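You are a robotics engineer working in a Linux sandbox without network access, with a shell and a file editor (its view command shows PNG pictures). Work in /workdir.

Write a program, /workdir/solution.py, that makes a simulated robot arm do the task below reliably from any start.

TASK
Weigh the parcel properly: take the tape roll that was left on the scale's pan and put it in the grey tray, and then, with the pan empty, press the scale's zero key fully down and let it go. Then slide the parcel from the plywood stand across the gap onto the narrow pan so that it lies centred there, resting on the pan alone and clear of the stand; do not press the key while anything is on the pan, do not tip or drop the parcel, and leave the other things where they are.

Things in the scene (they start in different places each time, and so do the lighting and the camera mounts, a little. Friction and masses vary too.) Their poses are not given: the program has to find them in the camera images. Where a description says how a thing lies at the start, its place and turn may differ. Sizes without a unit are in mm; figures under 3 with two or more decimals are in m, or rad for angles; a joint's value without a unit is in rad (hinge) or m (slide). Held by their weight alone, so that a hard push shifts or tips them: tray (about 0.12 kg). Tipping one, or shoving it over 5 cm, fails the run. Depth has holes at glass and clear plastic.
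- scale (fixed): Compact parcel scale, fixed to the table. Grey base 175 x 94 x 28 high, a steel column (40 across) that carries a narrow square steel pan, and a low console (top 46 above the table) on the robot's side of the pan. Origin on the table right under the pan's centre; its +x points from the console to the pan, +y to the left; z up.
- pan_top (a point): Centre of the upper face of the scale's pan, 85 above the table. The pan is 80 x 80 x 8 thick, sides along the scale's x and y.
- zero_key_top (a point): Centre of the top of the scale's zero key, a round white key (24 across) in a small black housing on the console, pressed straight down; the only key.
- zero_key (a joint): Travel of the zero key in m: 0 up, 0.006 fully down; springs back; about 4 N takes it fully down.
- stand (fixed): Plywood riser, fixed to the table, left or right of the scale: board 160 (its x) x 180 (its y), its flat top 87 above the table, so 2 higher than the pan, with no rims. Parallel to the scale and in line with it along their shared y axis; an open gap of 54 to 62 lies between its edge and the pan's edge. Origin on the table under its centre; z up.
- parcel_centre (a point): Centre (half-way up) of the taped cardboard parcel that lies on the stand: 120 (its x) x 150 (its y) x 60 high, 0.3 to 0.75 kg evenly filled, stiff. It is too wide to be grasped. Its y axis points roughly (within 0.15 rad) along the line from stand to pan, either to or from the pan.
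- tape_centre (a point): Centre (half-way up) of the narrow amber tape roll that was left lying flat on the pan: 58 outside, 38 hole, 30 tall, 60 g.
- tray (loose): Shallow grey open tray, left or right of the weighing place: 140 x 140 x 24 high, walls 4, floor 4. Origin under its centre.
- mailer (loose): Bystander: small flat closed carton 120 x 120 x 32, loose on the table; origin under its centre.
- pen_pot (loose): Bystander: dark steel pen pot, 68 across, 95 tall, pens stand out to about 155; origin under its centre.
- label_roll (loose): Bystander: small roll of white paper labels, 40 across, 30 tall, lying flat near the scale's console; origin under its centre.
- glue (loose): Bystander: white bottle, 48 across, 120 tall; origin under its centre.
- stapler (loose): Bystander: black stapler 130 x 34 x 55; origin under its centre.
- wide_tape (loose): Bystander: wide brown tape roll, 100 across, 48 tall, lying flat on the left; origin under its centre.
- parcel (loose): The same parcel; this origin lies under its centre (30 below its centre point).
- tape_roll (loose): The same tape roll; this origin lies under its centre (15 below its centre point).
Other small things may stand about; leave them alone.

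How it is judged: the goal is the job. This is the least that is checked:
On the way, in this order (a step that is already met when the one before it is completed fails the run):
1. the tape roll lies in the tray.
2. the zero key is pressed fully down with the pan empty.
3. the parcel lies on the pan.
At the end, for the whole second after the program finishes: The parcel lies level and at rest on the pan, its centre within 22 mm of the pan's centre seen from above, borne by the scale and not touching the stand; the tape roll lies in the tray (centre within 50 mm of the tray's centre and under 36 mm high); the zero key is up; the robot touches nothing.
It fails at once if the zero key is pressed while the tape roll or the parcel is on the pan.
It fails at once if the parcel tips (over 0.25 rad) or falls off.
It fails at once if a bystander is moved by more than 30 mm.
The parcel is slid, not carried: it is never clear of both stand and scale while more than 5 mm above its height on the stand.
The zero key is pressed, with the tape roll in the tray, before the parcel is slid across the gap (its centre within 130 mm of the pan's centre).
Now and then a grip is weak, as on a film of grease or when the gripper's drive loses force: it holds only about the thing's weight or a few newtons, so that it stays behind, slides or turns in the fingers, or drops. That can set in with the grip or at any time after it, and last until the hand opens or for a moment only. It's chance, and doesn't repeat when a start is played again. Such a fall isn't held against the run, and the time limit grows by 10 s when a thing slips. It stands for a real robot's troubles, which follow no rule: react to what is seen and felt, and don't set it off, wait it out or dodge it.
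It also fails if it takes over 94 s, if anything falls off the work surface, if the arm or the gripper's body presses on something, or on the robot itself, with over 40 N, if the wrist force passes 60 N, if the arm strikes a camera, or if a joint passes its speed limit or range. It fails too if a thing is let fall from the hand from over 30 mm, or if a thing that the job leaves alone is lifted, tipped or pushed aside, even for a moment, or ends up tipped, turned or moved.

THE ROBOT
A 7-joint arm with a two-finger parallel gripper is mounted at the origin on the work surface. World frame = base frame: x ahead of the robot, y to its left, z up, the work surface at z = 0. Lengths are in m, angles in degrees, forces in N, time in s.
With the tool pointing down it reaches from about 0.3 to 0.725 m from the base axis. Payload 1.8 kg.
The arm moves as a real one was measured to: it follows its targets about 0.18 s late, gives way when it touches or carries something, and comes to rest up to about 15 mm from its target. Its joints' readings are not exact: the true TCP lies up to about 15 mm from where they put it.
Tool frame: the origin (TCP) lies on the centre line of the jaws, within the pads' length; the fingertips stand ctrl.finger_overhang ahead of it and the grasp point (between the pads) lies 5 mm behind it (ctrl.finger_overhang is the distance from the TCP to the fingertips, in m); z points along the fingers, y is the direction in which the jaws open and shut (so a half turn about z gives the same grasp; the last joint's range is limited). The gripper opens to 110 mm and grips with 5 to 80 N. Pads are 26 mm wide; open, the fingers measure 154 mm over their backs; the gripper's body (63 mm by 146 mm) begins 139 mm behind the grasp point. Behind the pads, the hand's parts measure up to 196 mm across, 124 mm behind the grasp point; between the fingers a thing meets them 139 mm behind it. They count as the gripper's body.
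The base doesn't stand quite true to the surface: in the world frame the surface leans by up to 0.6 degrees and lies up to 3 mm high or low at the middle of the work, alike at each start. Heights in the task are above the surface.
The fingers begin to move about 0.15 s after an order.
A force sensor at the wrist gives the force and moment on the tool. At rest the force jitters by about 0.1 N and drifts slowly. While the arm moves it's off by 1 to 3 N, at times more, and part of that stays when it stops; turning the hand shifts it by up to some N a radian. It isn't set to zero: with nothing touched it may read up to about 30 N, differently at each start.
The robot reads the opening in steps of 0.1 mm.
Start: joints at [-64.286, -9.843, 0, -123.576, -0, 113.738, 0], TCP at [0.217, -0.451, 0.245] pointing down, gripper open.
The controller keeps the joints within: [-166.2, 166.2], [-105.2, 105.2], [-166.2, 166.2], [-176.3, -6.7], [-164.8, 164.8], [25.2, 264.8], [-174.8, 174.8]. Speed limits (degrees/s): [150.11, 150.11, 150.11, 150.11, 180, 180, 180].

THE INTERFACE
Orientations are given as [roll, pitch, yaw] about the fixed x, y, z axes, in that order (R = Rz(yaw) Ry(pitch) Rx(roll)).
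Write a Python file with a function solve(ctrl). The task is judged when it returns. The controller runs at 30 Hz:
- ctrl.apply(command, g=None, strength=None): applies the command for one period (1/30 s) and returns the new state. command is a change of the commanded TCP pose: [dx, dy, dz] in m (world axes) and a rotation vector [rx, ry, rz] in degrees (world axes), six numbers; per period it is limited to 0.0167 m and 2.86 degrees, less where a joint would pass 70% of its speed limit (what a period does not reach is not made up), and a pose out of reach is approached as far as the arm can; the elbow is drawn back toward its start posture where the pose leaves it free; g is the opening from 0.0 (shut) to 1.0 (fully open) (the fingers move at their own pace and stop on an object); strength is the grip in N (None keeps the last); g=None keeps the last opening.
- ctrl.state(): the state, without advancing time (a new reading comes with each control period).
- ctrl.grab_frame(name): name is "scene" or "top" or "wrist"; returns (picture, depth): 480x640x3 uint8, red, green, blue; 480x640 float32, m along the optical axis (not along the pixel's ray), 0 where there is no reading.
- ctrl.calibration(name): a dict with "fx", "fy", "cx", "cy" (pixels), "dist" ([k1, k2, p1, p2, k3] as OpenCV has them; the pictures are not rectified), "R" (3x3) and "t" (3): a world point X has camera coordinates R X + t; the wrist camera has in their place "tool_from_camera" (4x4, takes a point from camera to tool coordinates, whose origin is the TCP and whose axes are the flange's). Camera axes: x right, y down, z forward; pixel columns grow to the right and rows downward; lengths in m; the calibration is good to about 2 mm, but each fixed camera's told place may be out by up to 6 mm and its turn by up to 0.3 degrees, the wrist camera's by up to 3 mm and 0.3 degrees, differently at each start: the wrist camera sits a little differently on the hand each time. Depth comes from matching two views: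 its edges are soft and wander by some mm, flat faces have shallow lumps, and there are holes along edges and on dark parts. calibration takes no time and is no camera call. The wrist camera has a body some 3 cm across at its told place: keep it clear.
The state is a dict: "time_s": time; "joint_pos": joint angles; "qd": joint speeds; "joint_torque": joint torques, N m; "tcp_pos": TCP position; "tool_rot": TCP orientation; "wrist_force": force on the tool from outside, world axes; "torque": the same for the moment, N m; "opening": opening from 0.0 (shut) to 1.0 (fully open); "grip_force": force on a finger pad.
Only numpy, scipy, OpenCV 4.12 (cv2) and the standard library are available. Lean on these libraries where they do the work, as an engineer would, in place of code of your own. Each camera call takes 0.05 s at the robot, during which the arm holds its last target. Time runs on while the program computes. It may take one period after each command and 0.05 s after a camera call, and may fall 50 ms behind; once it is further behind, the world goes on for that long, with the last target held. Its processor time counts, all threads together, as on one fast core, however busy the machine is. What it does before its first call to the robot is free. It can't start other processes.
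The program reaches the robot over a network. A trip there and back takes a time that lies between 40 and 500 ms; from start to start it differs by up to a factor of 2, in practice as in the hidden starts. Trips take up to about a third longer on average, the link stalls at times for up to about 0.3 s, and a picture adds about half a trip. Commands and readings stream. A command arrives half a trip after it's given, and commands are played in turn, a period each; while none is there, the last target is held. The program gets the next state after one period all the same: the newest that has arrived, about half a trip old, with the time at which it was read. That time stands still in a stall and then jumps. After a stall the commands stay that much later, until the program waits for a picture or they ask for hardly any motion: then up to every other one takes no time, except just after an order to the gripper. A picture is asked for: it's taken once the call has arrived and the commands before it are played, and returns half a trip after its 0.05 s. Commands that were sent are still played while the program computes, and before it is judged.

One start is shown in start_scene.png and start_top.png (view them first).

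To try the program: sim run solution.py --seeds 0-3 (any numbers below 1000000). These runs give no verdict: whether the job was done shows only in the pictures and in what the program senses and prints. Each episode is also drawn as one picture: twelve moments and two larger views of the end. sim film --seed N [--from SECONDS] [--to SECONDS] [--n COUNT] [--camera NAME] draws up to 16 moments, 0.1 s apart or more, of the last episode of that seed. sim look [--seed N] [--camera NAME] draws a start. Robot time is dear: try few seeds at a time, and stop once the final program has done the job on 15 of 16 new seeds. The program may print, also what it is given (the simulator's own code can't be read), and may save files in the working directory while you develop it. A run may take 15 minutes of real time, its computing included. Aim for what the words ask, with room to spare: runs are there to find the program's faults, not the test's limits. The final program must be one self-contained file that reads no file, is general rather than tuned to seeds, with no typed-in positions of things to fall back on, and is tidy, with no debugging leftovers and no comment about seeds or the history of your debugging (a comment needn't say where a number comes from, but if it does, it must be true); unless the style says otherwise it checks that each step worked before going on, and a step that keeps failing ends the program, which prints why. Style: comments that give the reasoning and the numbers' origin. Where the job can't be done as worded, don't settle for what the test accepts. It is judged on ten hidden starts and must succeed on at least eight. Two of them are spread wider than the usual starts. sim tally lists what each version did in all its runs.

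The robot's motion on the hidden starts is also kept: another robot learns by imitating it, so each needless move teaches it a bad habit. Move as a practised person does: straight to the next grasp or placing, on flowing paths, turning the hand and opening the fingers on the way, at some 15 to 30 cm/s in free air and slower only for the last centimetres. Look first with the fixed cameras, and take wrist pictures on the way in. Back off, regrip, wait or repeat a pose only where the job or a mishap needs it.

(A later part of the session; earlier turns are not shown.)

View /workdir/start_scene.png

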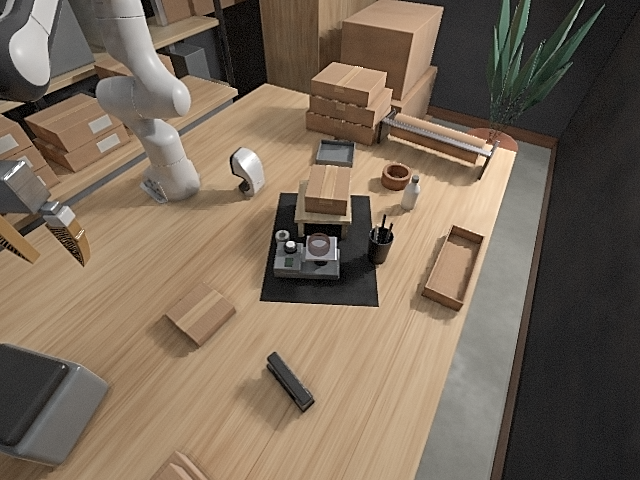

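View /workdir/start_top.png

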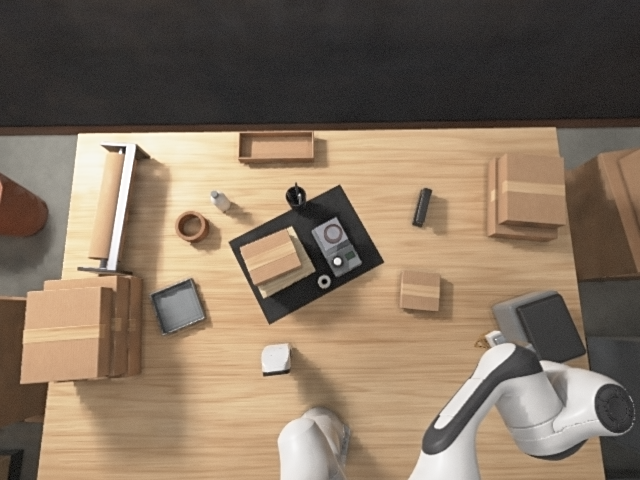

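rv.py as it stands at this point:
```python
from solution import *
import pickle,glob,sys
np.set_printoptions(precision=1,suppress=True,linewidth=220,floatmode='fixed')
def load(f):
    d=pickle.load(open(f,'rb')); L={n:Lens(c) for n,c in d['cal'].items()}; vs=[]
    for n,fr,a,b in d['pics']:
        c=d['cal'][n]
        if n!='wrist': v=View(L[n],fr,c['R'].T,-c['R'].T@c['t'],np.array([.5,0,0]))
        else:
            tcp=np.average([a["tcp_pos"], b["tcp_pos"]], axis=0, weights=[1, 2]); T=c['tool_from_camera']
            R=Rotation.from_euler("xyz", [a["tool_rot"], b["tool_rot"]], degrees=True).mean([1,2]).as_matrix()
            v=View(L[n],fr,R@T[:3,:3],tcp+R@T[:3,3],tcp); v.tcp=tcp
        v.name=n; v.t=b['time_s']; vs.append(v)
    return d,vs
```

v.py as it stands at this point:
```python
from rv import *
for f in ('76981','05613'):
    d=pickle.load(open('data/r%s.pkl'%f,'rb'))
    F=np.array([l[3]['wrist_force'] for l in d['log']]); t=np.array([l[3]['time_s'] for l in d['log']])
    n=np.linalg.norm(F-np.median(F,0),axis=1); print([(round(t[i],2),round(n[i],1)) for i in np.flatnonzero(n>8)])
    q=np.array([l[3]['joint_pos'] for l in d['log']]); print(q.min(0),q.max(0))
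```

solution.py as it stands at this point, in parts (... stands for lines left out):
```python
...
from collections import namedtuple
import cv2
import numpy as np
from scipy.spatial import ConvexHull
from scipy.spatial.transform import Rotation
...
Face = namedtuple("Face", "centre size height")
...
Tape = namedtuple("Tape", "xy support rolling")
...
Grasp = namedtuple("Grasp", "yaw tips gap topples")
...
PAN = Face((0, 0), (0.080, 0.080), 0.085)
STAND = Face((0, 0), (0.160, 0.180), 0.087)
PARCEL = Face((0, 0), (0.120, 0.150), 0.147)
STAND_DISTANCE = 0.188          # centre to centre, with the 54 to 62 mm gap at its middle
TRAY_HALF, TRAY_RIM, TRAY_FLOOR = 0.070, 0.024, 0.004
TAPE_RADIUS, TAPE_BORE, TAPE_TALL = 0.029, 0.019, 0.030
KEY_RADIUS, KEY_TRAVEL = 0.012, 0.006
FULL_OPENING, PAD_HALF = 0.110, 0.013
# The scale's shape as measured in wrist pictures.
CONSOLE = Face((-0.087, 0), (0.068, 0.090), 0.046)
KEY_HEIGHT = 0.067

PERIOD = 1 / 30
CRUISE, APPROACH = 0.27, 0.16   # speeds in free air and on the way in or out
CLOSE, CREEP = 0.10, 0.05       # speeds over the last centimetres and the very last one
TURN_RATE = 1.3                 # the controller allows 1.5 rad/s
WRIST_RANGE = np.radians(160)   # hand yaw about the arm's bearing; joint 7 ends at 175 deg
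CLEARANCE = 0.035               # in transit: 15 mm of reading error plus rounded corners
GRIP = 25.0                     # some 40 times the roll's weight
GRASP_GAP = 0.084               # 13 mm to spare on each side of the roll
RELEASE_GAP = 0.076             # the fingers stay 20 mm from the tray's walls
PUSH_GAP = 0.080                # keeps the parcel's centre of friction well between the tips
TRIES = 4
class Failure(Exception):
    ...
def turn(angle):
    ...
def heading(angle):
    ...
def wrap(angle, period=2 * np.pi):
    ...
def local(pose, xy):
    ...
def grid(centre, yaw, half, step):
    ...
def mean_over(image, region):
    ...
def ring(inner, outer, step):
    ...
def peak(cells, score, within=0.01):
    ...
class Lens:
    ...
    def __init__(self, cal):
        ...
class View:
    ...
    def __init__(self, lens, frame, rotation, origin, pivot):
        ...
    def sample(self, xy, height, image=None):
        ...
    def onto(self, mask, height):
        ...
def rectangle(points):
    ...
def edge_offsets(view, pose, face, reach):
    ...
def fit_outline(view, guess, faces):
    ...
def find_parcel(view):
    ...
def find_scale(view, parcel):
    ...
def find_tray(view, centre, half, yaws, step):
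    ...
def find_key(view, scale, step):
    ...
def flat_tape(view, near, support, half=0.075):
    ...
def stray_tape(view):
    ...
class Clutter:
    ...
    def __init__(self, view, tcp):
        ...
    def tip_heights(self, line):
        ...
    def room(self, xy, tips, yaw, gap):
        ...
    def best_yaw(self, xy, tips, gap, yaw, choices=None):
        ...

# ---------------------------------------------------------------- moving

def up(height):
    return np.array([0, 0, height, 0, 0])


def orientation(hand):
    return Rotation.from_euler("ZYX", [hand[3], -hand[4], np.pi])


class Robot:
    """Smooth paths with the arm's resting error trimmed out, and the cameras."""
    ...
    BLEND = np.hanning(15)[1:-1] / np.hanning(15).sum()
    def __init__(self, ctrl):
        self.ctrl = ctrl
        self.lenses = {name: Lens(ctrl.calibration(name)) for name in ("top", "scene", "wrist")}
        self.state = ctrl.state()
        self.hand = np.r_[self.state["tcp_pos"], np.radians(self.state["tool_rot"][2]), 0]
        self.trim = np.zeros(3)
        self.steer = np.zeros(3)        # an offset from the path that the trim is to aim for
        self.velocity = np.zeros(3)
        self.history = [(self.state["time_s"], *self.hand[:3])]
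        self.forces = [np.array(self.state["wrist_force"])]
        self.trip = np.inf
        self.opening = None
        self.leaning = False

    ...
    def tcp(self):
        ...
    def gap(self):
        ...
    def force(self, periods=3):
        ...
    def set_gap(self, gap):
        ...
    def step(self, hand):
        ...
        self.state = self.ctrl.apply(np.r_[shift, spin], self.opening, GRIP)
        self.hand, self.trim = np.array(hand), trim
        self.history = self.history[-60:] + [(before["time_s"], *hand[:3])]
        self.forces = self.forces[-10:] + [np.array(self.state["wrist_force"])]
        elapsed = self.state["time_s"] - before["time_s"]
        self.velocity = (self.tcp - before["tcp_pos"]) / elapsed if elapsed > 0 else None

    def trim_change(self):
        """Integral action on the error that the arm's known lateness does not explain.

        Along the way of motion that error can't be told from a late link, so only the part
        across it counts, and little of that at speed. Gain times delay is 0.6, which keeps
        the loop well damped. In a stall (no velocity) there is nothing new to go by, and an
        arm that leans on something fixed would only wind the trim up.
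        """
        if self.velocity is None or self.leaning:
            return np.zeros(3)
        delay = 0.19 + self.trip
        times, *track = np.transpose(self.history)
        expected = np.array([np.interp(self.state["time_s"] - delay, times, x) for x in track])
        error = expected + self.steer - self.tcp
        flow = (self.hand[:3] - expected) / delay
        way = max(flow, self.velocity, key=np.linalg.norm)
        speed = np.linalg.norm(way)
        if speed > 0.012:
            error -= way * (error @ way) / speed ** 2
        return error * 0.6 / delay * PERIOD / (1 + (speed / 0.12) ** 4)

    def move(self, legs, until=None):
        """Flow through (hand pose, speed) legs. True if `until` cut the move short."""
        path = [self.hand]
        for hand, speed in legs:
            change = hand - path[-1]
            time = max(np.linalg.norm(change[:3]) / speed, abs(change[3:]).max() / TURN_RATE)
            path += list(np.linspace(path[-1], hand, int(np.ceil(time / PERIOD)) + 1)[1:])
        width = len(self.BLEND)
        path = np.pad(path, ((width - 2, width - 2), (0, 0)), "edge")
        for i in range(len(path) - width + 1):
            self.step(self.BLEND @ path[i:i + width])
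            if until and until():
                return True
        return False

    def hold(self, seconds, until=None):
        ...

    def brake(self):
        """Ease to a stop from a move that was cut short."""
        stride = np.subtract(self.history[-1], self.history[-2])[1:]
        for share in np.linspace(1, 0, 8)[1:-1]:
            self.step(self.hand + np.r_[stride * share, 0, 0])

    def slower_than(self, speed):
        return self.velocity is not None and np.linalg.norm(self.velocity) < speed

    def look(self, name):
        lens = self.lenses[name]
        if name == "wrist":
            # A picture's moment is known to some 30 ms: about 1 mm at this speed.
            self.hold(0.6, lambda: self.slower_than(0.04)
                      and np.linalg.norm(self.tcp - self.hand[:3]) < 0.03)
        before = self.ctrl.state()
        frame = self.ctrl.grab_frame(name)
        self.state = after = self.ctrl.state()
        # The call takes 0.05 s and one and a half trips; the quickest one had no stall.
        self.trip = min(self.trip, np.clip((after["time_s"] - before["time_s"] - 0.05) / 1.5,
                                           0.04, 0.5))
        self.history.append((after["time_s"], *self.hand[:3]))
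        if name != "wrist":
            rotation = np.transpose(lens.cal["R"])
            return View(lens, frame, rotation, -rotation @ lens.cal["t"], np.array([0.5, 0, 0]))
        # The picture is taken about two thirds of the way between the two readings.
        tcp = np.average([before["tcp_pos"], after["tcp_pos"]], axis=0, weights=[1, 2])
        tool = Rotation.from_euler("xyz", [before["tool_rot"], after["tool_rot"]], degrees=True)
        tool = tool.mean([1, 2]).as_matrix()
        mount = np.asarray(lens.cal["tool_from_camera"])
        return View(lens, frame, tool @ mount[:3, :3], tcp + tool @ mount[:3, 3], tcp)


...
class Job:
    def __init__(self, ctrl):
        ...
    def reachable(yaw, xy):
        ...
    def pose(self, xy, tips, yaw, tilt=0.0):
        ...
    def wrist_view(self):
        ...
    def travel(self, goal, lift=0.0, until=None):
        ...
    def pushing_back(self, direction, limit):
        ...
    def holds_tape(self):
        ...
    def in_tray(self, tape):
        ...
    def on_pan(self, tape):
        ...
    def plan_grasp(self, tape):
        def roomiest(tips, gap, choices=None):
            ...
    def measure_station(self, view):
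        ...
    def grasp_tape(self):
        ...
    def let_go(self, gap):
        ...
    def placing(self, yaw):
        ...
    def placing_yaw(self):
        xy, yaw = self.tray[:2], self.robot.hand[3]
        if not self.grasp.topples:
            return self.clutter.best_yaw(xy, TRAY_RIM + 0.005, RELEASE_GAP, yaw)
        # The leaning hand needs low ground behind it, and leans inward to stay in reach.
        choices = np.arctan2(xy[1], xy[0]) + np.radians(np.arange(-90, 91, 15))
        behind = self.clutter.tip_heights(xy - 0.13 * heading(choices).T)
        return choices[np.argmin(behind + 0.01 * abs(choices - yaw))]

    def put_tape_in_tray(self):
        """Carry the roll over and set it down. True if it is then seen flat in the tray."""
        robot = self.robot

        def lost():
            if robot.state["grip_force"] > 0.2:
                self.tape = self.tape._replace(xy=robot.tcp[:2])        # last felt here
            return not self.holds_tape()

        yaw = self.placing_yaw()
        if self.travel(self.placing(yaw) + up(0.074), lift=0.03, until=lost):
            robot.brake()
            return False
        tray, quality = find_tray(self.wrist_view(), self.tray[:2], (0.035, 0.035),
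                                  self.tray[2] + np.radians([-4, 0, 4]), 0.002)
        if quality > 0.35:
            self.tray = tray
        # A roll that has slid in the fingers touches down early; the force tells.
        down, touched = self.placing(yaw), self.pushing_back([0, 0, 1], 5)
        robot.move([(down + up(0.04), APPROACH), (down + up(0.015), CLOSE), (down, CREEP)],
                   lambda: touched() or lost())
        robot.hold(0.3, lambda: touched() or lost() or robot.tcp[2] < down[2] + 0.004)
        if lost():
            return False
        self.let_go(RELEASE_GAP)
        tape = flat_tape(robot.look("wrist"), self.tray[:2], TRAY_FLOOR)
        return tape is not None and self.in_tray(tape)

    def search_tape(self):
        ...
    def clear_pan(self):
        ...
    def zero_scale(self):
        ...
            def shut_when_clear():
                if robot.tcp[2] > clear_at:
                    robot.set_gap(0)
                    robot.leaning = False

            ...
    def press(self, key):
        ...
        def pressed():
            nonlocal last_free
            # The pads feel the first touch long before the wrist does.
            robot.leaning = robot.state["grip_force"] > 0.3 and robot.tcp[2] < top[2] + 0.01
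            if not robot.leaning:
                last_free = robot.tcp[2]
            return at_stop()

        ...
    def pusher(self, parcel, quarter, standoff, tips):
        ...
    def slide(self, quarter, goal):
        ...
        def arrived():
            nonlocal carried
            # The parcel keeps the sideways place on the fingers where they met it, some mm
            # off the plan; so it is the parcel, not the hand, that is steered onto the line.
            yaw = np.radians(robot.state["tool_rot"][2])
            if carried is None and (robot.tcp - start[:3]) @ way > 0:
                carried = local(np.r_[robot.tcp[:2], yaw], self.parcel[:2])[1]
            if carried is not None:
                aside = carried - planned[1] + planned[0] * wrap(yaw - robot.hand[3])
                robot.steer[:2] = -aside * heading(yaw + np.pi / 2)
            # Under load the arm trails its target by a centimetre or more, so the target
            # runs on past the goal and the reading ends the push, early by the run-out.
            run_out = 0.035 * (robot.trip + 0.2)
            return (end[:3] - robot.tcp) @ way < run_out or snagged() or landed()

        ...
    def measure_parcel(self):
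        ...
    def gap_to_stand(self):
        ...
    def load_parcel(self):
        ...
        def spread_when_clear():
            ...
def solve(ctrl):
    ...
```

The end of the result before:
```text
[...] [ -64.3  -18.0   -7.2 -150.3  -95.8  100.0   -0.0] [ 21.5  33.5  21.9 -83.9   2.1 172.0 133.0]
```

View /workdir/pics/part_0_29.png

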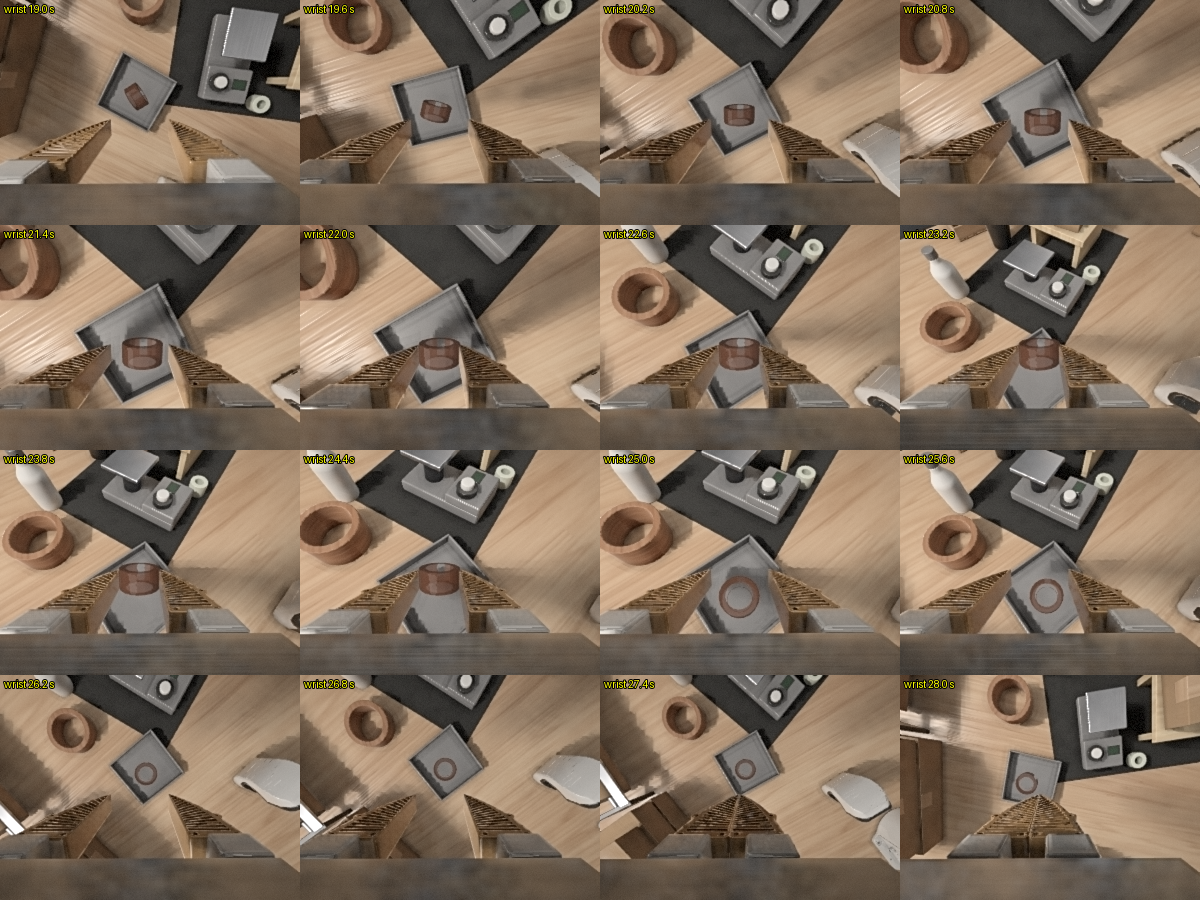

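```bash
cd /workdir; cat > v.py <<'E'
from rv import *
for f,a,b,k in (('76981',31,35,3),('05613',24.5,36.5,6)):
    d=pickle.load(open('data/r%s.pkl'%f,'rb'))
    for q,tr,g,s in [l for l in d['log'] if a<=l[3]['time_s']<=b][::k]:
        R=Rotation.from_euler('xyz',s['tool_rot'],degrees=True)
        print('%.2f'%s['time_s'],q[:3]*1e3,(s['tcp_pos']-q[:3])*1e3,'tr',tr*1e3,'rot',(R*orientation(q).inv()).as_rotvec(degrees=True),'F',s['wrist_force']-d['log'][0][3]['wrist_force'],s['joint_pos'].round().astype(int),'%.1f'%s['grip_force'])
E
python3 v.py; sim film --seed 29 --from 32.2 --to 34.6 --n 9 --camera scene
```

```text
31.00 [533.7 178.4  63.6] [ 5.0 -0.1 14.6] tr [ 0.5  2.8 -1.3] rot [-1.4 -0.5  0.5] F [-1.8 -2.4  3.1] [  26   12   -7 -122    0  135  -92] 1.7
31.10 [533.7 178.4  59.1] [ 5.2 -0.0 17.5] tr [ 0.5  2.8 -1.3] rot [-1.3 -0.6  0.5] F [-4.3 -3.2 11.3] [  25   13   -7 -123    0  135  -92] 5.8
31.20 [533.7 178.4  57.9] [ 5.1 -0.0 18.7] tr [ 0.5  2.8 -1.3] rot [-1.3 -0.6  0.5] F [-4.1 -3.1 11.7] [  25   13   -6 -123    0  135  -92] 5.7
31.30 [533.7 178.4  60.8] [ 5.1 -0.1 15.7] tr [ 0.5  2.8 -1.3] rot [-1.3 -0.6  0.4] F [-4.3 -3.3 12.1] [  25   13   -6 -123    0  135  -92] 6.1
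31.40 [533.7 178.4  69.8] [ 5.2 -0.1  6.7] tr [ 0.5  2.8 -1.3] rot [-1.2 -0.6  0.4] F [-4.0 -3.2 11.8] [  25   13   -6 -123    0  135  -92] 5.9
31.50 [533.7 178.4  84.1] [ 5.4  0.0 -7.1] tr [ 0.5  2.8 -1.3] rot [-1.2 -0.6  0.4] F [-4.4 -3.3  6.5] [  25   12   -6 -123    0  135  -92] 3.2
31.60 [533.7 178.4 100.0] [  5.3   0.0 -21.7] tr [ 0.5  2.8 -1.3] rot [-1.1 -0.6  0.4] F [-2.2 -2.9  2.3] [  25   12   -6 -123    0  135  -92] 1.7
31.70 [533.7 178.4 115.8] [  5.0   0.1 -32.4] tr [ 0.5  2.8 -1.3] rot [-1.0 -0.7  0.3] F [-1.3 -2.5  0.0] [  24   12   -6 -123    0  135  -92] 0.5
31.80 [535.0 176.7 131.6] [  2.5   2.8 -38.2] tr [ 0.5  2.8 -1.3] rot [-1.0 -0.7  0.4] F [-1.6 -2.0 -0.1] [  24   11   -6 -122    0  133  -92] 0.0
31.90 [540.9 169.4 147.2] [ -4.1  11.2 -39.4] tr [ 0.5  2.8 -1.3] rot [-1.1 -0.7  0.3] F [-2.3 -1.7 -0.4] [  24    9   -5 -122    0  131  -92] 0.0
32.00 [552.0 155.7 162.4] [-13.5  23.3 -37.5] tr [ 0.5  2.8 -1.3] rot [-1.5 -1.0 -0.3] F [-2.3 -0.5 -0.7] [  24    8   -5 -121    0  129  -92] 0.0
32.10 [565.4 139.0 177.5] [-21.4  32.4 -34.7] tr [ 0.2  2.8 -1.1] rot [-2.1 -1.4 -1.0] F [-1.1  0.0  0.7] [  23    7   -5 -119    0  127  -93] 0.0
32.20 [579.3 121.7 191.3] [-25.6  35.1 -31.4] tr [ 0.1  2.8 -1.0] rot [-2.6 -1.6 -1.4] F [-2.4 -0.8  0.2] [  21    7   -5 -117    0  124  -95] 0.0
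32.30 [594.1 103.3 200.7] [-29.0  34.6 -24.3] tr [ 0.1  2.8 -1.0] rot [-2.9 -1.8 -1.7] F [-1.7 -1.5  0.6] [  20    7   -6 -114    1  122  -97] 0.0
32.40 [609.9  83.7 204.5] [-33.2  33.6 -12.6] tr [ 0.1  2.9 -1.0] rot [-3.0 -2.0 -2.1] F [-2.0  0.6  1.4] [  18    7   -7 -112    2  119 -101] 0.0
32.50 [626.2  63.4 205.2] [-36.9  33.5  -1.9] tr [ 0.2  2.9 -1.0] rot [-3.0 -2.1 -2.3] F [-2.1 -1.3  0.2] [  16    8   -7 -109    3  117 -104] 0.0
32.60 [642.5  43.1 205.3] [-39.5  33.9   3.5] tr [ 0.3  2.9 -1.0] rot [-3.0 -2.1 -2.4] F [-2.6 -1.8  0.6] [  13   10   -8 -105    4  115 -107] 0.0
32.70 [658.9  22.8 205.4] [-41.2  34.5   3.9] tr [ 0.4  3.0 -1.1] rot [-3.1 -2.0 -2.4] F [-2.0 -1.5  0.8] [  11   13   -8 -101    5  113 -110] 0.0
32.80 [675.2   2.5 205.5] [-42.2  35.2   2.0] tr [ 0.5  3.1 -1.2] rot [-3.2 -1.8 -2.4] F [-2.1 -1.0 -1.0] [   9   16   -8  -97    7  112 -113] 0.0
32.90 [691.5 -17.8 205.5] [-42.9  35.8  -0.1] tr [ 0.6  3.2 -1.2] rot [-3.3 -1.6 -2.4] F [-2.5 -0.1  0.7] [   7   20   -8  -92    8  109 -116] 0.0
33.00 [707.9 -38.1 205.5] [-43.7  36.0  -1.2] tr [ 0.7  3.3 -1.2] rot [-3.5 -1.4 -2.5] F [-0.1 -0.0 -0.1] [   4   23   -8  -86    9  107 -119] 0.0
33.10 [724.0 -58.1 205.1] [-45.5  35.7  -1.6] tr [ 0.8  3.3 -1.1] rot [-3.6 -1.0 -2.5] F [-0.2 -0.7  3.9] [   2   28   -8  -80   10  103 -121] 0.0
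33.20 [737.3 -74.7 203.4] [-54.4  33.4  -8.9] tr [ 1.1  3.5 -1.1] rot [-3.3  0.9 -2.6] F [ 0.5 -3.1  4.3] [  -1   33   -8  -73   10   99 -123] 0.0
33.30 [744.3 -83.4 200.9] [-66.1  26.9 -28.1] tr [ 1.7  3.4 -0.9] rot [-2.5  4.6 -2.6] F [-1.8 -2.6  4.1] [  -3   38   -8  -67   11   94 -124] 0.0
33.40 [745.9 -85.4 199.4] [-68.5  26.5 -33.4] tr [ 2.1  3.2 -0.9] rot [ 0.0  7.1 -2.4] F [-0.1 -0.4 26.3] [  -5   43   -7  -59   13   89 -125] 11.7
33.50 [746.0 -85.5 199.3] [-67.1  25.9 -32.2] tr [12.4  5.3 11.9] rot [ 1.6  8.5 -2.1] F [-5.7 -1.4 20.9] [  -7   47   -6  -52   14   84 -125] 10.4
33.60 [746.0 -85.5 199.3] [-60.3  25.9 -28.6] tr [15.3  0.8 10.1] rot [ 1.6  8.3 -0.9] F [-5.7 -1.6 -0.6] [  -8   50   -4  -46   13   81 -125] 0.6
33.70 [746.0 -85.5 199.3] [-36.6  25.3 -19.0] tr [15.8 -1.9  9.4] rot [0.2 4.8 0.6] F [-0.2  0.5 -2.2] [  -9   53   -1  -40    9   82 -125] 0.0
33.80 [746.0 -85.5 199.3] [-18.9  23.6  -3.2] tr [15.8 -2.1  9.4] rot [-0.7  1.6  1.1] F [-2.1 -1.7 -0.1] [  -9   54    1  -36    8   82 -125] 0.0
33.90 [746.0 -85.5 199.3] [-10.6  19.7   7.8] tr [16.0 -2.7  9.1] rot [-1.1 -0.2  1.2] F [-2.1 -0.6  1.8] [ -10   55    3  -33    6   82 -124] 0.0
34.00 [746.0 -85.5 199.3] [-7.8 15.4 11.7] tr [17.0 -5.1  7.2] rot [-1.1 -0.8  1.0] F [-1.7 -1.4  1.2] [ -11   55    4  -32    5   82 -124] 0.0
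34.29 [746.0 -85.5 199.3] [-6.3  8.9  4.2] tr [17.6 -5.8  5.4] rot [-0.8 -0.8  0.5] F [-2.1 -1.3 -0.8] [ -11   56    5  -31    5   81 -124] 0.0
34.39 [746.0 -85.5 197.7] [-6.1  8.8  3.6] tr [19.2 -7.8  5.9] rot [-0.8 -0.7  0.5] F [-2.2 -1.4 -0.5] [ -12   57    5  -31    5   81 -124] 0.0
34.49 [746.0 -85.4 191.1] [-5.9  8.6  9.4] tr [ 20.7 -10.0   6.0] rot [-0.8 -0.7  0.2] F [-2.1 -1.2  0.1] [ -12   57    5  -30    5   81 -124] 0.0
34.59 [746.0 -85.3 178.5] [-6.0  7.7 20.5] tr [ 22.2 -12.2   6.0] rot [-0.8 -0.7 -0.2] F [-2.8 -1.5  0.3] [ -12   57    5  -30    4   82 -124] 0.0
34.69 [746.1 -85.2 163.4] [-3.2  5.3 31.0] tr [ 23.3 -13.7   6.0] rot [-0.9 -0.9 -1.0] F [-2.6 -1.6  1.2] [ -12   57    5  -31    4   82 -124] 0.0
34.79 [746.0 -84.8 149.1] [ 1.7  2.2 34.4] tr [ 23.6 -14.3   6.0] rot [-0.9 -1.3 -1.8] F [-0.9 -1.1  1.0] [ -12   57    5  -33    4   84 -124] 0.0
34.89 [745.6 -84.0 137.1] [ 6.0 -0.7 30.1] tr [ 23.4 -14.5   5.9] rot [-0.9 -1.5 -2.2] F [-0.8 -2.4 -0.2] [ -12   57    5  -35    4   87 -125] 0.0
34.99 [744.9 -82.6 127.6] [ 9.3 -2.7 21.8] tr [ 23.0 -14.5   5.8] rot [-0.9 -1.5 -2.1] F [-2.1 -1.6 -0.7] [ -12   57    5  -38    4   90 -125] 0.0
24.50 [ 422.5 -247.2  220.4] [ 21.7 -29.0 -45.2] tr [2.9 1.8 6.2] rot [-9.8 -5.1 -4.8] F [-0.3 -1.1  1.5] [ -29  -10    0 -137   -9  136   30] 0.0
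24.70 [ 422.5 -247.2  220.4] [ 20.3 -25.5 -44.2] tr [-5.9  4.9 14.4] rot [-9.3 -4.4 -4.0] F [-0.2 -0.4 -0.9] [ -28  -10    0 -136   -9  135   29] 0.0
24.90 [ 422.5 -247.2  220.4] [ 15.8 -23.7 -43.0] tr [-9.5 14.6 25.0] rot [-9.0 -3.8 -3.8] F [ 0.2 -0.2 -1.3] [ -28  -10    0 -136   -9  134   28] 0.0
25.38 [ 422.5 -247.2  221.1] [ 15.1 -15.0 -30.1] tr [-9.3 17.5 25.0] rot [-9.0 -4.0 -3.4] F [-0.2 -0.2 -0.0] [ -28  -12    0 -136   -8  132   28] 0.0
25.58 [ 422.5 -247.2  236.1] [ 13.7 -14.3 -44.9] tr [-16.5  24.8  25.0] rot [-8.9 -3.8 -3.4] F [-0.0 -0.2 -1.0] [ -28  -12    0 -136   -8  131   28] 0.0
25.78 [ 423.6 -245.1  262.6] [  6.6 -12.0 -60.5] tr [-21.0  25.0  25.0] rot [-8.8 -3.5 -3.0] F [ 0.5 -0.5 -1.3] [ -28  -14    0 -136   -8  129   28] 0.0
25.98 [ 436.8 -219.4  258.8] [-13.5 -31.0 -32.5] tr [-20.8  24.9  25.0] rot [-9.1 -3.2  3.7] F [-1.3 -1.0  0.6] [ -28  -17    0 -136   -8  126   29] 0.0
26.18 [ 458.0 -178.2  234.8] [-25.5 -47.5  -3.0] tr [-20.3  25.0  25.0] rot [-9.6 -2.5  9.3] F [-0.7 -1.2 -0.1] [ -27  -18    4 -136   -7  125   37] 0.0
26.38 [ 479.3 -136.9  210.5] [-29.8 -41.3   0.1] tr [-20.1  25.0  25.0] rot [-9.4 -0.6 10.8] F [-0.1 -0.0 -1.2] [ -26  -15    9 -136   -7  125   54] 0.0
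26.58 [500.1 -96.4 186.1] [-33.3 -34.7  -2.9] tr [-19.9  25.0  25.0] rot [-8.5  1.4 10.7] F [ 0.8 -0.6 -0.7] [ -25  -11   13 -134   -7  125   72] 0.0
26.78 [510.7 -75.7 162.4] [-24.7 -15.9  -3.2] tr [-19.6  25.0  25.0] rot [-7.7  2.6  5.5] F [-1.8  0.3  0.1] [ -22   -5   16 -131   -8  125   88] 0.0
26.98 [511.2 -74.8 152.7] [-12.3   4.4 -17.2] tr [-18.5  25.0  25.0] rot [-7.5  3.3 -0.1] F [-1.0  1.4 -1.4] [ -20    0   16 -129   -9  126   98] 0.0
27.18 [511.2 -74.8 152.5] [ -9.0   5.9 -30.5] tr [-13.5  24.2  25.0] rot [-7.3  3.7 -1.7] F [-0.1 -0.2 -0.7] [ -20    2   16 -129  -10  127  100] 0.0
27.38 [511.2 -74.8 152.5] [ -3.4   2.7 -28.9] tr [-11.0  21.9  25.0] rot [-7.4  3.3 -2.2] F [ 0.1 -0.4  0.3] [ -19    2   15 -128  -10  127  100] 0.0
27.73 [511.2 -75.1 151.9] [  0.6   1.5 -26.6] tr [-14.1  22.9  25.0] rot [-7.4  3.0 -2.3] F [-0.2  0.2 -0.1] [ -17    3   13 -127  -10  127  100] 0.0
27.93 [510.3 -82.6 138.0] [  1.3   8.9 -13.2] tr [-14.8  18.6  25.0] rot [-7.4  3.1 -2.3] F [-0.1  0.6  0.2] [ -17    3   13 -127  -10  127  100] 0.0
28.12 [509.2 -91.7 113.8] [2.5 7.3 2.4] tr [-15.3  14.7  25.0] rot [-7.6  3.3 -2.9] F [1.5 0.1 0.8] [ -16    4   11 -127  -11  128  100] 0.0
28.32 [509.1 -92.5  96.5] [ 2.4 -6.8 -4.5] tr [-15.7  13.3  25.0] rot [-7.6  3.4 -3.4] F [-0.3  0.2  0.8] [ -16    6    9 -128  -12  131  100] 0.0
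28.52 [509.1 -92.5  88.0] [ 2.7 -8.8 -8.6] tr [-15.9  13.3  25.0] rot [-7.5  3.5 -3.2] F [-4.1  0.8  9.0] [ -16    8    9 -128  -12  133  100] 3.6
28.73 [509.1 -92.5  96.0] [  2.9  -8.7 -17.1] tr [-15.9  13.3  25.0] rot [-7.8  3.4 -3.0] F [-3.2  1.2 12.9] [ -15    8    8 -129  -12  133  100] 6.5
28.93 [509.1 -92.3 123.3] [  3.1  -8.9 -43.2] tr [-15.9  13.3  25.0] rot [-7.9  3.4 -2.9] F [-2.0  0.3  3.7] [ -14    8    7 -129  -12  133  100] 2.0
29.12 [512.6 -83.7 158.4] [ -0.0 -17.9 -68.3] tr [-15.9  13.3  25.0] rot [-7.9  3.1 -3.0] F [ 0.1 -0.8 -1.8] [ -14    6    7 -128  -12  132  100] 0.0
29.32 [522.1 -60.5 194.7] [ -5.4 -37.4 -73.4] tr [-15.9  13.3  25.0] rot [-7.8  2.8 -2.7] F [-0.4 -0.9 -0.2] [ -13    4    7 -127  -12  128  100] 0.0
29.52 [537.9 -21.6 205.4] [-11.8 -55.5 -43.9] tr [-16.2  13.4  25.0] rot [-7.2  2.2 -2.1] F [-0.9 -1.6  0.6] [ -10    2    7 -123  -12  122  101] 0.0
29.73 [556.8  25.0 206.4] [-20.2 -57.0 -26.3] tr [-16.5  13.3  25.0] rot [-5.7  1.8 -2.1] F [ 0.6 -0.9  1.4] [  -7    2    9 -119  -13  118  106] 0.0
29.93 [576.4  73.1 206.8] [-27.1 -54.3 -25.2] tr [-16.5  13.2  25.0] rot [-5.0  1.8 -2.0] F [ 0.7 -0.4  0.4] [  -2    6   11 -115  -14  115  112] 0.0
30.12 [596.2 122.0 206.7] [-29.6 -56.2 -27.2] tr [-16.3  13.2  25.0] rot [-4.8  1.9 -1.9] F [-1.0  0.1  0.5] [   3   11   11 -108  -16  111  118] 0.0
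30.32 [611.5 159.6 203.5] [-26.2 -47.0 -24.6] tr [-16.2  13.1  25.0] rot [-5.2  2.0 -1.9] F [-0.3  0.8 -0.4] [  8  17  12 -99 -18 107 122] 0.0
30.52 [614.4 166.6 199.9] [-14.4 -14.8 -25.4] tr [-15.9  13.1  25.0] rot [-6.3  2.3 -1.8] F [0.6 1.3 0.8] [ 12  24  11 -91 -20 103 125] 0.0
30.73 [614.4 166.6 199.9] [ -6.5  -5.6 -32.6] tr [-12.5  15.4  25.0] rot [-6.9  2.6 -2.1] F [ 0.0  0.2 -0.5] [ 14  27  10 -87 -20 101 126] 0.0
30.93 [614.4 166.6 199.9] [  0.8  -9.9 -31.2] tr [-8.5 18.5 25.0] rot [-7.4  2.3 -2.7] F [-0.5 -0.4 -0.4] [ 15  28   8 -85 -20 101 126] 0.0
31.12 [614.4 166.6 199.9] [  5.6  -8.9 -28.8] tr [-13.8  23.7  25.0] rot [-7.8  2.0 -2.9] F [ 0.3 -0.9  0.6] [ 17  28   7 -84 -20 100 126] 0.0
31.47 [614.5 166.7 198.3] [  3.6  -2.5 -26.9] tr [-16.7  23.1  25.0] rot [-8.5  1.8 -2.2] F [-0.0  0.3 -0.1] [ 18  28   6 -84 -20 100 126] 0.0
31.67 [616.1 167.4 178.6] [ 2.2 -5.0 -7.7] tr [-17.6  24.9  25.0] rot [-8.7  1.8 -2.5] F [-0.2 -0.4  0.5] [ 19  28   5 -84 -20 100 126] 0.0
31.87 [618.3 168.2 148.4] [-0.2 -4.6  9.5] tr [-17.9  25.0  25.0] rot [-8.8  2.2 -2.5] F [1.0 1.4 1.2] [ 20  29   4 -84 -19 101 126] 0.0
32.07 [618.8 166.2 126.6] [ 1.6 -0.7 -0.4] tr [-18.0  25.0  25.0] rot [-8.9  2.5 -2.2] F [-0.1  0.7 -1.3] [ 20  32   3 -85 -19 104 127] 0.0
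32.27 [618.3 159.8 117.2] [  3.3   3.5 -17.0] tr [-18.2  25.0  25.0] rot [-9.0  2.7 -2.1] F [-3.9  3.1 14.0] [ 21  33   2 -86 -19 106 127] 9.9
32.47 [617.5 149.6 116.8] [  4.6  13.4 -15.8] tr [-19.5  23.0  25.0] rot [-8.9  2.4 -2.4] F [-3.2  3.6  8.4] [ 21  33   2 -86 -19 107 127] 5.4
32.67 [616.2 133.7 116.8] [  5.8  28.6 -15.7] tr [-21.1  23.0  25.0] rot [-8.2  2.0 -2.8] F [-2.8  7.6  8.3] [ 21  32   1 -88 -18 108 127] 5.1
32.87 [614.5 114.0 116.8] [  7.8  45.5 -15.4] tr [-22.5  23.1  25.0] rot [-7.3  1.2 -3.1] F [-2.1 11.0  8.2] [ 21  31   1 -90 -17 110 127] 5.8
33.07 [612.7  94.3 116.8] [ 11.2  55.2 -13.1] tr [-24.2  23.3  25.0] rot [-6.8  0.4 -2.9] F [-0.3 12.3 10.7] [ 21  30  -1 -92 -17 112 126] 6.6
33.27 [611.0  74.6 116.8] [ 13.6  60.8 -11.3] tr [-25.0  23.4  25.0] rot [-6.2 -0.1 -2.9] F [ 0.5 10.5  8.6] [ 21  28  -2 -94 -17 114 125] 6.3
33.47 [609.3  54.9 116.8] [ 14.0  52.0 -11.3] tr [-25.0  23.4  25.0] rot [-6.5  0.1 -3.7] F [0.7 9.3 9.4] [ 20  27  -3 -97 -17 115 124] 6.8
33.67 [607.5  35.2 116.8] [ 14.3  50.2 -11.1] tr [-25.0  23.5  25.0] rot [-6.5  0.1 -3.9] F [ 1.0 10.5 10.1] [ 19  25  -4 -99 -17 116 122] 6.7
33.87 [605.8  15.5 116.8] [ 14.4  52.1 -11.0] tr [-25.0  23.6  25.0] rot [-6.4  0.1 -3.9] F [-0.1  9.3 10.6] [  18   24   -5 -100  -17  117  121] 6.7
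34.07 [604.1  -4.2 116.8] [ 14.3  52.4 -10.7] tr [-25.0  23.6  25.0] rot [-6.4  0.2 -4.0] F [ 1.1 10.6  9.4] [  17   23   -5 -102  -17  118  120] 6.4
34.27 [602.6 -20.5 116.8] [ 13.7  47.8 -10.6] tr [-25.0  23.7  25.0] rot [-6.3  0.3 -4.2] F [ 0.6  9.8 11.1] [  16   23   -6 -103  -17  119  118] 6.4
34.47 [601.9 -28.5 116.8] [ 12.8  39.3 -10.6] tr [-25.0  23.7  25.0] rot [-6.2  0.4 -4.3] F [ 1.0  9.3 10.8] [  15   22   -7 -104  -17  120  117] 6.4
34.67 [601.3 -35.2 116.8] [ 12.4  38.5 -10.6] tr [-24.7  23.7  25.0] rot [-6.1  0.3 -4.2] F [ 0.4  9.6 10.2] [  14   21   -7 -105  -17  120  117] 6.5
34.87 [600.8 -41.0 116.8] [ 12.4  40.0 -10.7] tr [-24.8  23.7  25.0] rot [-6.0  0.3 -4.2] F [ 0.8 10.0 10.7] [  14   21   -7 -105  -17  121  116] 6.7
35.07 [600.3 -46.0 116.8] [ 12.4  40.1 -10.6] tr [-24.7  23.7  25.0] rot [-5.9  0.3 -4.2] F [ 0.9 10.0 10.5] [  13   21   -7 -106  -17  121  116] 6.7
35.27 [599.9 -50.9 116.8] [ 12.4  40.1 -10.6] tr [-24.5  23.7  25.0] rot [-5.9  0.3 -4.2] F [ 0.3  9.7 10.8] [  13   21   -7 -106  -17  121  115] 6.8
35.47 [599.4 -55.9 116.8] [ 12.4  40.0 -10.6] tr [-24.6  23.7  25.0] rot [-5.9  0.3 -4.3] F [ 0.8  9.7 11.2] [  13   21   -7 -106  -17  121  115] 6.8
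35.67 [599.0 -60.6 116.8] [ 12.4  39.4 -10.4] tr [-24.7  23.7  25.0] rot [-5.9  0.4 -4.3] F [ 1.3  9.8 10.3] [  12   20   -7 -107  -17  122  115] 6.1
35.87 [598.8 -62.3 116.8] [ 12.0  35.8 -10.5] tr [-25.0  23.8  25.0] rot [-6.0  0.4 -4.2] F [ 0.7  9.8 10.8] [  12   20   -7 -107  -17  122  114] 6.4
36.07 [600.7 -54.1 116.8] [  9.8  25.3 -10.6] tr [-25.0  24.1  25.0] rot [-6.0  0.4 -4.3] F [ 1.2  9.3 10.7] [  12   20   -7 -107  -17  122  114] 6.2
36.27 [607.2 -26.1 116.8] [  3.6  -1.5 -10.5] tr [-25.0  24.4  25.0] rot [-6.2  0.4 -4.0] F [ 0.7  3.3 10.0] [  12   20   -7 -107  -17  122  114] 5.2
36.47 [612.7  -2.1 127.2] [ -2.3 -22.5 -20.3] tr [-25.0  24.4  25.0] rot [-7.1  0.5 -2.9] F [ 1.7 -3.9  6.6] [  12   20   -7 -107  -18  121  114] 3.6
picture: /workdir/pics/part_1_29.png
```

```bash
cd /workdir; cat > v.py <<'E'
from rv import *
S=[l[3] for f in glob.glob('old/r*.pkl')+['data/r76981.pkl'] for l in pickle.load(open(f,'rb'))['log'][::5]]
P=np.array([s['tcp_pos'] for s in S]); Z=Rotation.from_euler('xyz',[s['tool_rot'] for s in S],degrees=True).as_matrix()[:,:,2]; q4=np.radians([s['joint_pos'][3] for s in S])
a,b=np.hypot(.316,.0825),np.hypot(.384,.0825); D=np.sqrt(a*a+b*b+2*a*b*np.cos(-q4-.467))
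for L in (.29,.30,.31,.32,.33):
    W=P-L*Z; e=(np.hypot(np.hypot(W[:,0],W[:,1])-.088,W[:,2]-.333)-D)*1e3; print(L,e.mean().round(1),e.std().round(1),abs(e).max().round(1))
for f in glob.glob('old/r*.pkl'):
    q=np.array([l[3]['qd'] for l in pickle.load(open(f,'rb'))['log']]); print(abs(q).max(0))
E
python3 v.py
```

```text
0.29 -11.9 5.7 26.9
0.3 -9.7 4.5 22.9
0.31 -7.3 3.5 19.1
0.32 -4.7 2.5 18.0
0.33 -2.0 1.9 17.1
[26.8 34.1 16.5 42.6 16.1 26.7 42.6]
[21.9 42.7 19.2 62.7 14.1 29.6 52.0]
[22.5 28.3 16.7 26.2 12.2 25.4 32.3]
[23.0 28.1 16.6 23.9 13.6 20.4 43.1]
[22.3 27.8 17.4 24.0 12.3 25.7 45.0]
[29.8 34.1 17.2 30.6 14.9 25.9 37.7]
[25.4 37.6 18.4 53.0 17.8 26.5 44.8]
[21.7 30.1 24.3 33.9 24.5 27.5 99.7]
[23.3 42.3 22.2 59.7 13.2 29.7 61.9]
[24.1 35.1 17.8 48.4 12.8 22.7 36.8]
[24.0 31.6 13.5 35.3 12.5 23.9 29.2]
[24.4 33.4 14.5 42.0 12.0 22.5 37.8]
[24.5 34.9 13.3 36.8 14.4 24.5 36.1]
[27.0 41.0 12.0 64.8 14.5 31.3 31.4]
```

```bash
cd /workdir; cat ed.py - > e1.py <<'E'
between('''def orientation(hand):''','''    def trim_change''','''def stretch(position, rotation):
    """Distance from shoulder to wrist with the TCP at these poses."""
    wrist = position - HAND_LENGTH * rotation.apply([0, 0, 1])
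    return np.hypot(np.hypot(wrist[..., 0], wrist[..., 1]) - WRIST_OFFSET,
                    wrist[..., 2] - SHOULDER_HEIGHT)


def tool_pose(hand):
    """TCP position and rotation for a hand pose, or for each row of several.

    Near full stretch the arm sags and cannot follow, so over the last 40 mm of reach the
    hand leans outward about its heading, which draws the wrist in. It rises by as much as
    the outer fingertip dips.
    """
    x, y, z, yaw, tilt = hand.T

    def leaning(angle):
        return Rotation.from_euler("ZXY", np.transpose([yaw, angle, -tilt])) * FINGERS_DOWN

    excess = stretch(hand[..., :3], leaning(0 * yaw)) - (UPPER_ARM + FOREARM - 0.040)
    lean = np.clip(1.3 * excess / HAND_LENGTH, 0, 0.3) * np.sin(np.arctan2(y, x) - yaw)
    return np.transpose([x, y, z + abs(lean) * PUSH_GAP / 2]), leaning(lean)


def durations(path, speed):
    """Time for each stretch of a path: at this speed, or less where a joint would race."""
    cosine = ((stretch(*tool_pose(path)) ** 2 - UPPER_ARM ** 2 - FOREARM ** 2)
              / (2 * UPPER_ARM * FOREARM))
    elbow = np.arccos(np.clip(cosine, -1, 1))
    wrist = path[:, 3] - np.arctan2(path[:, 1], path[:, 0])
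    turns = abs(np.diff([path[:, 3], path[:, 4], wrist])).max(0)
    return np.max([np.linalg.norm(np.diff(path[:, :3], axis=0), axis=1) / speed,
                   turns / TURN_RATE, abs(np.diff(elbow)) / ELBOW_RATE], axis=0)


class Robot:
    """Smooth paths with the arm's resting error trimmed out, and the cameras."""

    # Paths are averaged over 0.43 s, which rounds their corners and eases starts and stops.
    BLEND = np.hanning(15)[1:-1] / np.hanning(15).sum()

    def __init__(self, ctrl):
        self.ctrl = ctrl
        self.lenses = {name: Lens(ctrl.calibration(name)) for name in ("top", "scene", "wrist")}
        self.state = ctrl.state()
        self.hand = np.r_[self.tcp, self.yaw, 0]
        self.sent = tool_pose(self.hand)    # the controller's target: it only takes changes
        self.trim = np.zeros(3)
        self.steer = np.zeros(3)            # an offset from the path for the trim to aim at
        self.velocity = np.zeros(3)
        self.history = [(self.state["time_s"], *self.tcp)]
        self.forces = [np.array(self.state["wrist_force"])]
        self.trip = np.inf
        self.opening = None
        self.pressing = False

    @property
    def tcp(self):
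        return np.array(self.state["tcp_pos"])

    @property
    def rotation(self):
        return Rotation.from_euler("xyz", self.state["tool_rot"], degrees=True)

    @property
    def yaw(self):
        """The heading at right angles to the line of the jaws."""
        jaws = self.rotation.apply([0, 1, 0])
        return np.arctan2(jaws[0], -jaws[1])

    @property
    def gap(self):
        return self.state["opening"] * FULL_OPENING

    def force(self, periods=3):
        return np.mean(self.forces[-periods:], axis=0)

    def set_gap(self, gap):
        """The order goes out with the next command, so the fingers move on the way."""
        self.opening = gap / FULL_OPENING

    def step(self, hand):
        """Send one period's command, within the controller's 16.7 mm and 0.05 rad."""
        position, rotation = tool_pose(hand)
        self.trim = np.clip(self.trim + self.trim_change(), -0.025, 0.025)
        shift = position + self.trim - self.sent[0]
        spin = (rotation * self.sent[1].inv()).as_rotvec()
        shift /= max(1, np.linalg.norm(shift) / 0.012)
        spin /= max(1, np.linalg.norm(spin) / 0.048)
        self.hand = np.array(hand)
        self.sent = self.sent[0] + shift, Rotation.from_rotvec(spin) * self.sent[1]
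        before = self.state
        self.state = self.ctrl.apply(np.r_[shift, np.degrees(spin)], self.opening, GRIP)
        self.history = self.history[-60:] + [(before["time_s"], *position)]
        self.forces = self.forces[-10:] + [np.array(self.state["wrist_force"])]
        elapsed = self.state["time_s"] - before["time_s"]
        self.velocity = (self.tcp - before["tcp_pos"]) / elapsed if elapsed > 0 else None

''')
s=s.replace("self.leaning","self.pressing").replace("robot.leaning","robot.pressing")
rep("arm that leans on something fixed","arm that presses on something fixed")
rep("flow = (self.hand[:3] - expected) / delay","flow = (self.history[-1][1:] - expected) / delay")
between('''        path = [self.hand]
''','''        width = len''','''        path, times = [self.hand], [0.0]
        for hand, speed in legs:
            leg = np.linspace(path[-1], hand, 30)
            times += list(times[-1] + np.cumsum(durations(leg, speed)))
            path += list(leg[1:])
        ticks = np.arange(0, times[-1] + PERIOD, PERIOD)
        path = np.transpose([np.interp(ticks, times, column) for column in np.transpose(path)])
''')
rep("        width = len(self.BLEND)\n        path = np.pad(path, ((width - 2, width - 2), (0, 0)), \"edge\")","        width = len(self.BLEND)\n        path = np.pad(path, ((width - 2, width - 2), (0, 0)), \"edge\")")
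between('''    def slower_than''','''        before = self.ctrl.state()''','''    def settle(self):
        """Let the lagging arm come near its target and slow enough for a wrist picture,
        whose moment is known to some 30 ms: about 1 mm at 4 cm/s."""
        position, rotation = tool_pose(self.hand)

        def slow():
            return self.velocity is not None and np.linalg.norm(self.velocity) < 0.04

        def there():
            return (slow() and np.linalg.norm(self.tcp - position) < 0.025
                    and (self.rotation * rotation.inv()).magnitude() < 0.08)

        if not self.hold(1.0, there) and slow():
            # The controller has cut commands short and does not make them up: count its
            # target anew from where the arm has stopped.
            self.sent, self.trim = (self.tcp, self.rotation), np.zeros(3)
            if not self.hold(1.5, there):
                raise Failure("the arm cannot reach a pose that the job needs")

    def look(self, name):
        lens = self.lenses[name]
        if name == "wrist":
            self.settle()
''')
rep("self.history.append((after[\"time_s\"], *self.hand[:3]))","self.history.append((after[\"time_s\"], *self.history[-1][1:]))")
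rep('''            yaw = np.radians(robot.state["tool_rot"][2])
''','''            yaw = robot.yaw
''')
rep('''PERIOD = 1 / 30
''','''# The arm is built like a Franka FR3; the hand's length is fitted to its joint readings.
SHOULDER_HEIGHT, UPPER_ARM, FOREARM = 0.333, 0.327, 0.393
WRIST_OFFSET, HAND_LENGTH = 0.088, 0.335
FINGERS_DOWN = Rotation.from_rotvec([np.pi, 0, 0])

PERIOD = 1 / 30
''')
rep("WRIST_RANGE =","ELBOW_RATE = 0.9                # half of where the controller starts to cut commands short\nWRIST_RANGE =")
rep('''        # The leaning hand needs low ground behind it, and leans inward to stay in reach.
        choices = np.arctan2(xy[1], xy[0]) + np.radians(np.arange(-90, 91, 15))
''','''        # The leaning hand needs low ground behind it. It leans across the arm, because
        # along the arm it would stretch the wrist straight, where the joints race.
        choices = np.arctan2(xy[1], xy[0]) + np.radians([-120, -100, -80, 80, 100, 120])
''')
rep("Time for each stretch of a path: at this speed, or less where","Time for each piece of a path: at this speed, or slower where")
rep('''        self.let_go(RELEASE_GAP)
''','''        self.let_go(RELEASE_GAP)
        if self.grasp.topples:
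            robot.hold(0.3)
''')
open('solution.py','w').write(s)
E
python3 e1.py; python3 -c "
from solution import *
import time
for h in ([.746,-.085,.2,2.0,.2],[.746,-.085,.115,2.0,.2],[.78,0,.2,2.2,.2],[.78,0,.115,-2.2,.2],[.5,0,.2,1,0]):
    p,r=tool_pose(np.array(h)); print(p,r.apply([0,0,1]).round(2),stretch(p,r))
t=time.time(); durations(np.linspace([.5,0,.2,1,0],h,30),.2); tool_pose(np.array(h)); print(time.time()-t)
"; cat solution.py rec_tail.py > dev.py; cat solution.py rec_tail.py hook.py > drop.py; rm data/r*.pkl; sim run dev.py --seeds 29,102,112,132; sim run drop.py --seeds 26
```

```text
[ 0.746      -0.085       0.20611838] [ 0.05  0.24 -0.97] 0.6879556677751796
[ 0.746      -0.085       0.11871008] [-0.    0.22 -0.98] 0.6839643988208592
[0.78       0.         0.20970196] [ 0.07  0.3  -0.95] 0.7017867143642268
[0.78      0.        0.1226791] [ 0.03 -0.27 -0.96] 0.6949302738030977
[0.5 0.  0.2] [ 0. -0. -1.] 0.4588550969532756
0.002014636993408203
seed 29: ran (21.36 s, 0.05 s of it while the program computed)
  peaks (forces smoothed over 0.04 s; joint_speed as a share of its limit): {'wrist_N': 11.98, 'joint_speed': 0.36}
  printed:
    12.3 s: key gave 8 mm, stop felt
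    20.0 s: parcel off the pan's centre by [ 1.3 -1.2] mm
    Done: roll in the tray, scale zeroed, parcel on the pan.
    data/r77368.pkl trip 0.04
seed 102: ran (22.74 s, 0.11 s of it while the program computed)
  peaks (forces smoothed over 0.04 s; joint_speed as a share of its limit): {'wrist_N': 13.49, 'joint_speed': 0.38}
  printed:
    13.8 s: key gave 8 mm, stop felt
    21.4 s: parcel off the pan's centre by [-1.7 -2.5] mm
    Done: roll in the tray, scale zeroed, parcel on the pan.
    data/r28614.pkl trip 0.04
seed 112: ran (22.01 s, 0.17 s of it while the program computed)
  peaks (forces smoothed over 0.04 s; joint_speed as a share of its limit): {'wrist_N': 13.13, 'joint_speed': 0.36}
  printed:
    12.7 s: key gave 8 mm, stop felt
    20.7 s: parcel off the pan's centre by [-0.2 -0.1] mm
    Done: roll in the tray, scale zeroed, parcel on the pan.
    data/r35082.pkl trip 0.055533333333332276
seed 132: ran (22.22 s, 0.17 s of it while the program computed)
  peaks (forces smoothed over 0.04 s; joint_speed as a share of its limit): {'wrist_N': 13.18, 'joint_speed': 0.2}
  printed:
    13.5 s: key gave 8 mm, stop felt
    20.9 s: parcel off the pan's centre by [-0.2  1.2] mm
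    Done: roll in the tray, scale zeroed, parcel on the pan.
    data/r98447.pkl trip 0.049999999999999996
seed 29 drawn, picture: /workdir/pics/film_87_29.png
seed 102 drawn, picture: /workdir/pics/film_87_102.png
seed 112 drawn, picture: /workdir/pics/film_87_112.png
seed 132 drawn, picture: /workdir/pics/film_87_132.png
4 run
seed 26: ran (20.04 s, 0.05 s of it while the program computed)
  peaks (forces smoothed over 0.04 s; joint_speed as a share of its limit): {'wrist_N': 13.25, 'joint_speed': 0.29}
  printed:
    DROP 5.4917 [ 0.49595816 -0.26096609  0.1195914 ]
    8.0 s: the roll was found again at [ 0.425 -0.317] lying flat
    11.4 s: key gave 7 mm, stop felt
    18.7 s: parcel off the pan's centre by [ 2.3 -0.3] mm
    Done: roll in the tray, scale zeroed, parcel on the pan.
    data/r06385.pkl trip 0.04
seed 26 drawn, picture: /workdir/pics/film_88_26.png
1 run
```

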